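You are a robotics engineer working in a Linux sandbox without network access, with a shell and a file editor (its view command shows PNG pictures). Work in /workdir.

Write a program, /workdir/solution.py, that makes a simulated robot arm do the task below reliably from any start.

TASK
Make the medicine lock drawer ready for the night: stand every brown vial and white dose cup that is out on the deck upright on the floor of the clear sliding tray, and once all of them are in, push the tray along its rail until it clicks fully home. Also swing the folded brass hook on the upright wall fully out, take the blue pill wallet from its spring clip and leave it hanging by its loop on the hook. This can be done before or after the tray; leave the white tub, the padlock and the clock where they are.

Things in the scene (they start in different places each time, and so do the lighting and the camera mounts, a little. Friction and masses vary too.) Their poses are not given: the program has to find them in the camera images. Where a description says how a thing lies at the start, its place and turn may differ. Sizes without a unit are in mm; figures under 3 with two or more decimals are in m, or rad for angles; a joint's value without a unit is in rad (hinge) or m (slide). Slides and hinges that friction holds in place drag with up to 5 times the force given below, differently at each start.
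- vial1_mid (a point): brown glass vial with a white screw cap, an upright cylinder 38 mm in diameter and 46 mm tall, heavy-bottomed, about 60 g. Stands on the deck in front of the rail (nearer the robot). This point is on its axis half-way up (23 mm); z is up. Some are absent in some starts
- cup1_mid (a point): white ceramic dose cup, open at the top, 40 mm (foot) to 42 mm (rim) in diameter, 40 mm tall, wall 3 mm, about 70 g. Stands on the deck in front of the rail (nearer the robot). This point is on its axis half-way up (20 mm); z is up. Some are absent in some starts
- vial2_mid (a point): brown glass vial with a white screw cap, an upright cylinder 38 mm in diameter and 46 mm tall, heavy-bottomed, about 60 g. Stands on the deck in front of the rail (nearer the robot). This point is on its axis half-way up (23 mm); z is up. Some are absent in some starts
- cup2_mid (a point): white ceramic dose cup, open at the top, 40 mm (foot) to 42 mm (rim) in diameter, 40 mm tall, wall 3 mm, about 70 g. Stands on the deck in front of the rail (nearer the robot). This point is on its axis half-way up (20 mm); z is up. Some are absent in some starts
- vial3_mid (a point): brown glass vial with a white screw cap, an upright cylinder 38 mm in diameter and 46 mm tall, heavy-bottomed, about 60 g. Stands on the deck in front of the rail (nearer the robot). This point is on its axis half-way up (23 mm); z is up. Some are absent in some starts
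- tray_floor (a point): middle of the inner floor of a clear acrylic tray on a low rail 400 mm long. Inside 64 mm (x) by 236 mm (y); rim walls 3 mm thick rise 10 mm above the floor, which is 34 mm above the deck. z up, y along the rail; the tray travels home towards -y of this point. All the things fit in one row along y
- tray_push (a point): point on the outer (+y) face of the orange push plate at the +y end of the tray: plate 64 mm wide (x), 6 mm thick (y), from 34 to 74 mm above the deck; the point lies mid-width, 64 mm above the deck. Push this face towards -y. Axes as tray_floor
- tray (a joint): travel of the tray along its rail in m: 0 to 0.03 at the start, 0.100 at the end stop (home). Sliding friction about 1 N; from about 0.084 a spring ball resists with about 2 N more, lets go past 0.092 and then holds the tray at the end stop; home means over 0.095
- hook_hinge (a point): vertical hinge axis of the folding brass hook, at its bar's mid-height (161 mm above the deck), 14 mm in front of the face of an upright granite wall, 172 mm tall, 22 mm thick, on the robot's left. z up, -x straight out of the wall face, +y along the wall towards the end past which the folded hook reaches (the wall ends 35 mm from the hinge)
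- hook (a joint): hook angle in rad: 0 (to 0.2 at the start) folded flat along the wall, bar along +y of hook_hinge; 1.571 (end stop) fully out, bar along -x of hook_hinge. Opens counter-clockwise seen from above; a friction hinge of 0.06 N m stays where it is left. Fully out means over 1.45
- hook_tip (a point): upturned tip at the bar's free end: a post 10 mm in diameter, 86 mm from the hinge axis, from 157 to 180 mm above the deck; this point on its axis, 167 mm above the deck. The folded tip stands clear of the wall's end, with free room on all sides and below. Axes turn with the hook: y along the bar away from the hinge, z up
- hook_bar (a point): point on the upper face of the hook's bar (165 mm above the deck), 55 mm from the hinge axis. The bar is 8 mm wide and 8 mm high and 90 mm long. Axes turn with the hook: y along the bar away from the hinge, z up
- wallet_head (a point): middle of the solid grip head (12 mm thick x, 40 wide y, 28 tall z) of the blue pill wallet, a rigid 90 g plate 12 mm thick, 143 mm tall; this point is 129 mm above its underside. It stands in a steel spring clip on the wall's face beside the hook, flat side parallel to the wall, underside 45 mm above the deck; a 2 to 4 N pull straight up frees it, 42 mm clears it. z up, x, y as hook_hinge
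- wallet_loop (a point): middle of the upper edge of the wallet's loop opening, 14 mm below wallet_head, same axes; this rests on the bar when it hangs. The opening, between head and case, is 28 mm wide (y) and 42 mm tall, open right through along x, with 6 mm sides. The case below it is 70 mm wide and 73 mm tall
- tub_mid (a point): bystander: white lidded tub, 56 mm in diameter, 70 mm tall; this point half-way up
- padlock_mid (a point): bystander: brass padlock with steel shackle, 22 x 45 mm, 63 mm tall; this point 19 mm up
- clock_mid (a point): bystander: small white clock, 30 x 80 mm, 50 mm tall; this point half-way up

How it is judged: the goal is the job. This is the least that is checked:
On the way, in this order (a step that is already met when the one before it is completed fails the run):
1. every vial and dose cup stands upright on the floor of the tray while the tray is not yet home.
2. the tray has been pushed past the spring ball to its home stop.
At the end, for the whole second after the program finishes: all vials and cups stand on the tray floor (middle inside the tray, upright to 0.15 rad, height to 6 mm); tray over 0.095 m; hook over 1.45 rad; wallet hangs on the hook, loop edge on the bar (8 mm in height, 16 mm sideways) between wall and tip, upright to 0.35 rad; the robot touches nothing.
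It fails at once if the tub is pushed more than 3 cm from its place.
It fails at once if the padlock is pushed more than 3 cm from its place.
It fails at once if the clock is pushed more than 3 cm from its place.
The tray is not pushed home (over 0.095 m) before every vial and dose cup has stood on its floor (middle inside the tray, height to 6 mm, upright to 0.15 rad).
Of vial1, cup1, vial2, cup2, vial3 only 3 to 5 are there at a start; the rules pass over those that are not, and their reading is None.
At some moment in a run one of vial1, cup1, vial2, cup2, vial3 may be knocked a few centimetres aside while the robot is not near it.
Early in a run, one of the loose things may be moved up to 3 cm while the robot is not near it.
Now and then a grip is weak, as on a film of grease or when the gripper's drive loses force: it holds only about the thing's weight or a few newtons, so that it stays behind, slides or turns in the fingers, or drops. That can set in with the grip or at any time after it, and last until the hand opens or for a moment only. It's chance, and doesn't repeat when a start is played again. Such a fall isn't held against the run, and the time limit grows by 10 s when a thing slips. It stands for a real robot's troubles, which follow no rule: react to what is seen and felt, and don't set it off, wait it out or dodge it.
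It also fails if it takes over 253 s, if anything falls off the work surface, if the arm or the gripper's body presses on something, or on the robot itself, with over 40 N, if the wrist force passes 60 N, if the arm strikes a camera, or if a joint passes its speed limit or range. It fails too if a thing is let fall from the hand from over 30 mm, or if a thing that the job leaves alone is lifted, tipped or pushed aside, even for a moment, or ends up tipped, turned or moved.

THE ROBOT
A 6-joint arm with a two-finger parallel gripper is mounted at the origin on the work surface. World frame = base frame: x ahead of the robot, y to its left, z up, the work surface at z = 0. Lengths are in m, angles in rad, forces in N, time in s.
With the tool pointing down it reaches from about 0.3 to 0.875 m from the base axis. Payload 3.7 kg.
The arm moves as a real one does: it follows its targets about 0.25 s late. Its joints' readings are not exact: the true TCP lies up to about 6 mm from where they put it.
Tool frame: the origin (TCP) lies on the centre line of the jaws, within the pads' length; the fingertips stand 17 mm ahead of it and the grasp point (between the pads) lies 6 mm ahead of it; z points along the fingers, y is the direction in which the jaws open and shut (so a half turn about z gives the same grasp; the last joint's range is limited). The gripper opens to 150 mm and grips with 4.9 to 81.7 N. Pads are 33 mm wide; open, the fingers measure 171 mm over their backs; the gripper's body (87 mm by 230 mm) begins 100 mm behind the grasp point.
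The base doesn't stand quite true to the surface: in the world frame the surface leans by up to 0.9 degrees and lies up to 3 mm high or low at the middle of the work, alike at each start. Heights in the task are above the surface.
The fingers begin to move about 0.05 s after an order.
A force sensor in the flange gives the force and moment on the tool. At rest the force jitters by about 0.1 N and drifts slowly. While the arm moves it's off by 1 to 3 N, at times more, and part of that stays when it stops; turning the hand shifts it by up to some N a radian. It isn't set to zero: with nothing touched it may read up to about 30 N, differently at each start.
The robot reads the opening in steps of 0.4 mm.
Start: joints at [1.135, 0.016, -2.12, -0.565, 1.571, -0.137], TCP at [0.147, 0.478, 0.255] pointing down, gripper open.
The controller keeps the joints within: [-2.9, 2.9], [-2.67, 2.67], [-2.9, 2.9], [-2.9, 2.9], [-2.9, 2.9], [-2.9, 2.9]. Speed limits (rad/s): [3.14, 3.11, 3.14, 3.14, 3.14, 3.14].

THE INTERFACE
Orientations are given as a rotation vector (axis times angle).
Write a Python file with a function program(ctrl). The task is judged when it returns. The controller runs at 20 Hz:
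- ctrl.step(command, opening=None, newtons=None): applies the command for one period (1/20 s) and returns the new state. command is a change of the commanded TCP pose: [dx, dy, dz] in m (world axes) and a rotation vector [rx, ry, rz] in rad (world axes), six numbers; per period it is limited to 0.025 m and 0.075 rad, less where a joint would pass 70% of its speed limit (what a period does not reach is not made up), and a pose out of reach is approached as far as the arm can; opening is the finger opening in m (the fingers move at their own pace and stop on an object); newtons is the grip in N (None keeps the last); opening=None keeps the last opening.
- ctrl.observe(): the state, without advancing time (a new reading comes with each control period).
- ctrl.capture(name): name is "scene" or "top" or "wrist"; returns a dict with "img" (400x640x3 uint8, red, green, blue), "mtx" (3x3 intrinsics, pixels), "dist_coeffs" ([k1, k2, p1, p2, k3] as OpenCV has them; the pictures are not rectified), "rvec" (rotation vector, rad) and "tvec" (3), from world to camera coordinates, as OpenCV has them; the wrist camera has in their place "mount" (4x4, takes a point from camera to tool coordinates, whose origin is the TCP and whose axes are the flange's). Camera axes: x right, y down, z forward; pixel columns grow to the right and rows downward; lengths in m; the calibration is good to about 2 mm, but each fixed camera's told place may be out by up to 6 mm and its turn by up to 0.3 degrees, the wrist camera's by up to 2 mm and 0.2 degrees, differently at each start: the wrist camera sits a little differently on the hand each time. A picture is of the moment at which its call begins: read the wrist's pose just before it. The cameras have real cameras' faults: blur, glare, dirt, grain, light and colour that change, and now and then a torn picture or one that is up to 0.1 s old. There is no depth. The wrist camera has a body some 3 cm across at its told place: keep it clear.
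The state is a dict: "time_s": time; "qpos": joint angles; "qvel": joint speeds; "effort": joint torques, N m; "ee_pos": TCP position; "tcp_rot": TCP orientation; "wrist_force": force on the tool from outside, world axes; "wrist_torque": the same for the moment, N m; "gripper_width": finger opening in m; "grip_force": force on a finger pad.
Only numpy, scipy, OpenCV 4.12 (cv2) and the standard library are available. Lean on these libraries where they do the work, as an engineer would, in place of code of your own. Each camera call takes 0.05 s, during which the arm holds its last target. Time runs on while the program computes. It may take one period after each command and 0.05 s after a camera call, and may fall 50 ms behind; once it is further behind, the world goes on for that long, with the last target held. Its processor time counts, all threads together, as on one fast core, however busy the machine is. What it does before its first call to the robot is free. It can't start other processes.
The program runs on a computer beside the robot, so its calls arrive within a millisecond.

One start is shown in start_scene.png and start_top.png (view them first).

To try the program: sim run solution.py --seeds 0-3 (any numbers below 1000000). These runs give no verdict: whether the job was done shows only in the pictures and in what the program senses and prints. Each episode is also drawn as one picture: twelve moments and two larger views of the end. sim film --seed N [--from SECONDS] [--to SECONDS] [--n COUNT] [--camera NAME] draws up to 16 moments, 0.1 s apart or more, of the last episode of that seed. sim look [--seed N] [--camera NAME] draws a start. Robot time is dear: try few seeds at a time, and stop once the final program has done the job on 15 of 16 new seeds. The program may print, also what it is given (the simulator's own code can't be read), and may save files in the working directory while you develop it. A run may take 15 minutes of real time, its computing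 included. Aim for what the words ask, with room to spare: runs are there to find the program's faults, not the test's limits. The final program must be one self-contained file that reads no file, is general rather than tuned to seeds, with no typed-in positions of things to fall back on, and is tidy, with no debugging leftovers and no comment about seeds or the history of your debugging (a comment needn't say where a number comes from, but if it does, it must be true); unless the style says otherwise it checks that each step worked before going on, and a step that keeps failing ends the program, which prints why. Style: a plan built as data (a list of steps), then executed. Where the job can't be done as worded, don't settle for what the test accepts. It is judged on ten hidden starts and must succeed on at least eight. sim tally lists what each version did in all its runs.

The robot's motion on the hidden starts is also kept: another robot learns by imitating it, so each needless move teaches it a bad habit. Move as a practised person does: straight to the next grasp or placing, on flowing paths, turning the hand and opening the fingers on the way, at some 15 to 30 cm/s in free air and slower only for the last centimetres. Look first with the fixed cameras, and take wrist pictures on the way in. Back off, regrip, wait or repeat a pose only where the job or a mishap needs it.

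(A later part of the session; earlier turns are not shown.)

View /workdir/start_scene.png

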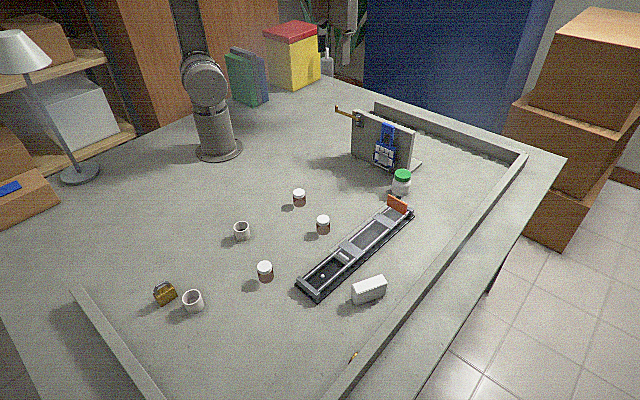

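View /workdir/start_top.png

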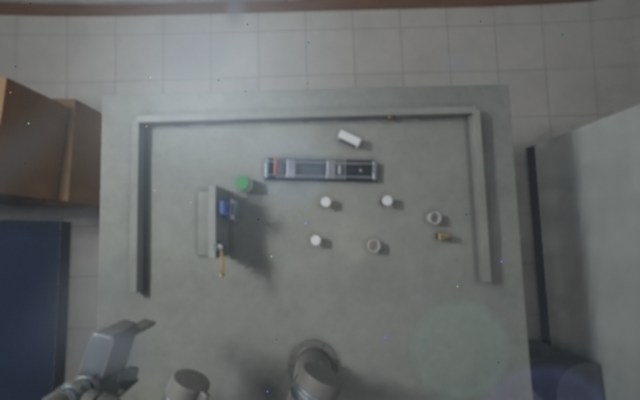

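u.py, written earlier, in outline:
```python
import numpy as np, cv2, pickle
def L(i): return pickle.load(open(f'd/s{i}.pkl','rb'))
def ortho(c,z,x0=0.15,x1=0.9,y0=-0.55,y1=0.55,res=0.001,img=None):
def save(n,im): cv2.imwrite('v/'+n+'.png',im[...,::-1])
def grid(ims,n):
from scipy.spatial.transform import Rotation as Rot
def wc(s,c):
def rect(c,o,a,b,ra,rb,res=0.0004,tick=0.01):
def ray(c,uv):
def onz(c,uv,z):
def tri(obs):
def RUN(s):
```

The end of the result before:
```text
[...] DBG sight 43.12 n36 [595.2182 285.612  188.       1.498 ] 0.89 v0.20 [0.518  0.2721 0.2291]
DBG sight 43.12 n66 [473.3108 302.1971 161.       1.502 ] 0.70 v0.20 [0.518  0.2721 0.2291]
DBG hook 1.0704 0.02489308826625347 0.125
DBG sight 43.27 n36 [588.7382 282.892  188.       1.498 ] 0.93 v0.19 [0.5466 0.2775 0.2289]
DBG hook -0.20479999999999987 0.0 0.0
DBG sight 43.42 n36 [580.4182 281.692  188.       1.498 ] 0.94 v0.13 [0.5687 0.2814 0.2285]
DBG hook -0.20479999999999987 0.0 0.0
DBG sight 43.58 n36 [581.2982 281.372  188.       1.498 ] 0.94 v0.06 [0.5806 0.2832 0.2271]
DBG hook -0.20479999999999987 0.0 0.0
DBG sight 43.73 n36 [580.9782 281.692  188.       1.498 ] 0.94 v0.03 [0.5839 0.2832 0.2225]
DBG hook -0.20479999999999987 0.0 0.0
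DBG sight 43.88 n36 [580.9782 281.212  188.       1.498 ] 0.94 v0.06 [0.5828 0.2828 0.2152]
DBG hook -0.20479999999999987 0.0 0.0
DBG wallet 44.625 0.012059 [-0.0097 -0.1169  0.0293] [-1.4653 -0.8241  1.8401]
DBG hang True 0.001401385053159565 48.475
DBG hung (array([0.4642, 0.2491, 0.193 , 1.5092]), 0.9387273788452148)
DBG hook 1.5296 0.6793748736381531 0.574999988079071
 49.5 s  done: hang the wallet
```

View /workdir/pics/film_23_0.png

```bash
cd /workdir; python3 -c "
from u import *
r=RUN(0)
W=[(st['time_s'],n,c['img']) for n,st,c in r['pics']]
def near(t,n='wrist'):
    tt,_,im=min([w for w in W if w[1]==n],key=lambda w:abs(w[0]-t)); im=im.copy(); cv2.putText(im,'%.2f'%tt,(5,20),0,0.6,(255,0,0),2); return im
def z(im,x,y): return cv2.resize(im[y:y+133,x:x+213],(640,400),interpolation=cv2.INTER_CUBIC)
save('a',grid([near(5.1),near(7.6),near(14),near(18.2),near(32),z(near(34,'scene'),250,190),near(39.5),near(42.3),near(43.9),near(46.5),z(near(46.5,'scene'),270,70),near(49.5)],3))
"
```

View /workdir/v/a.png

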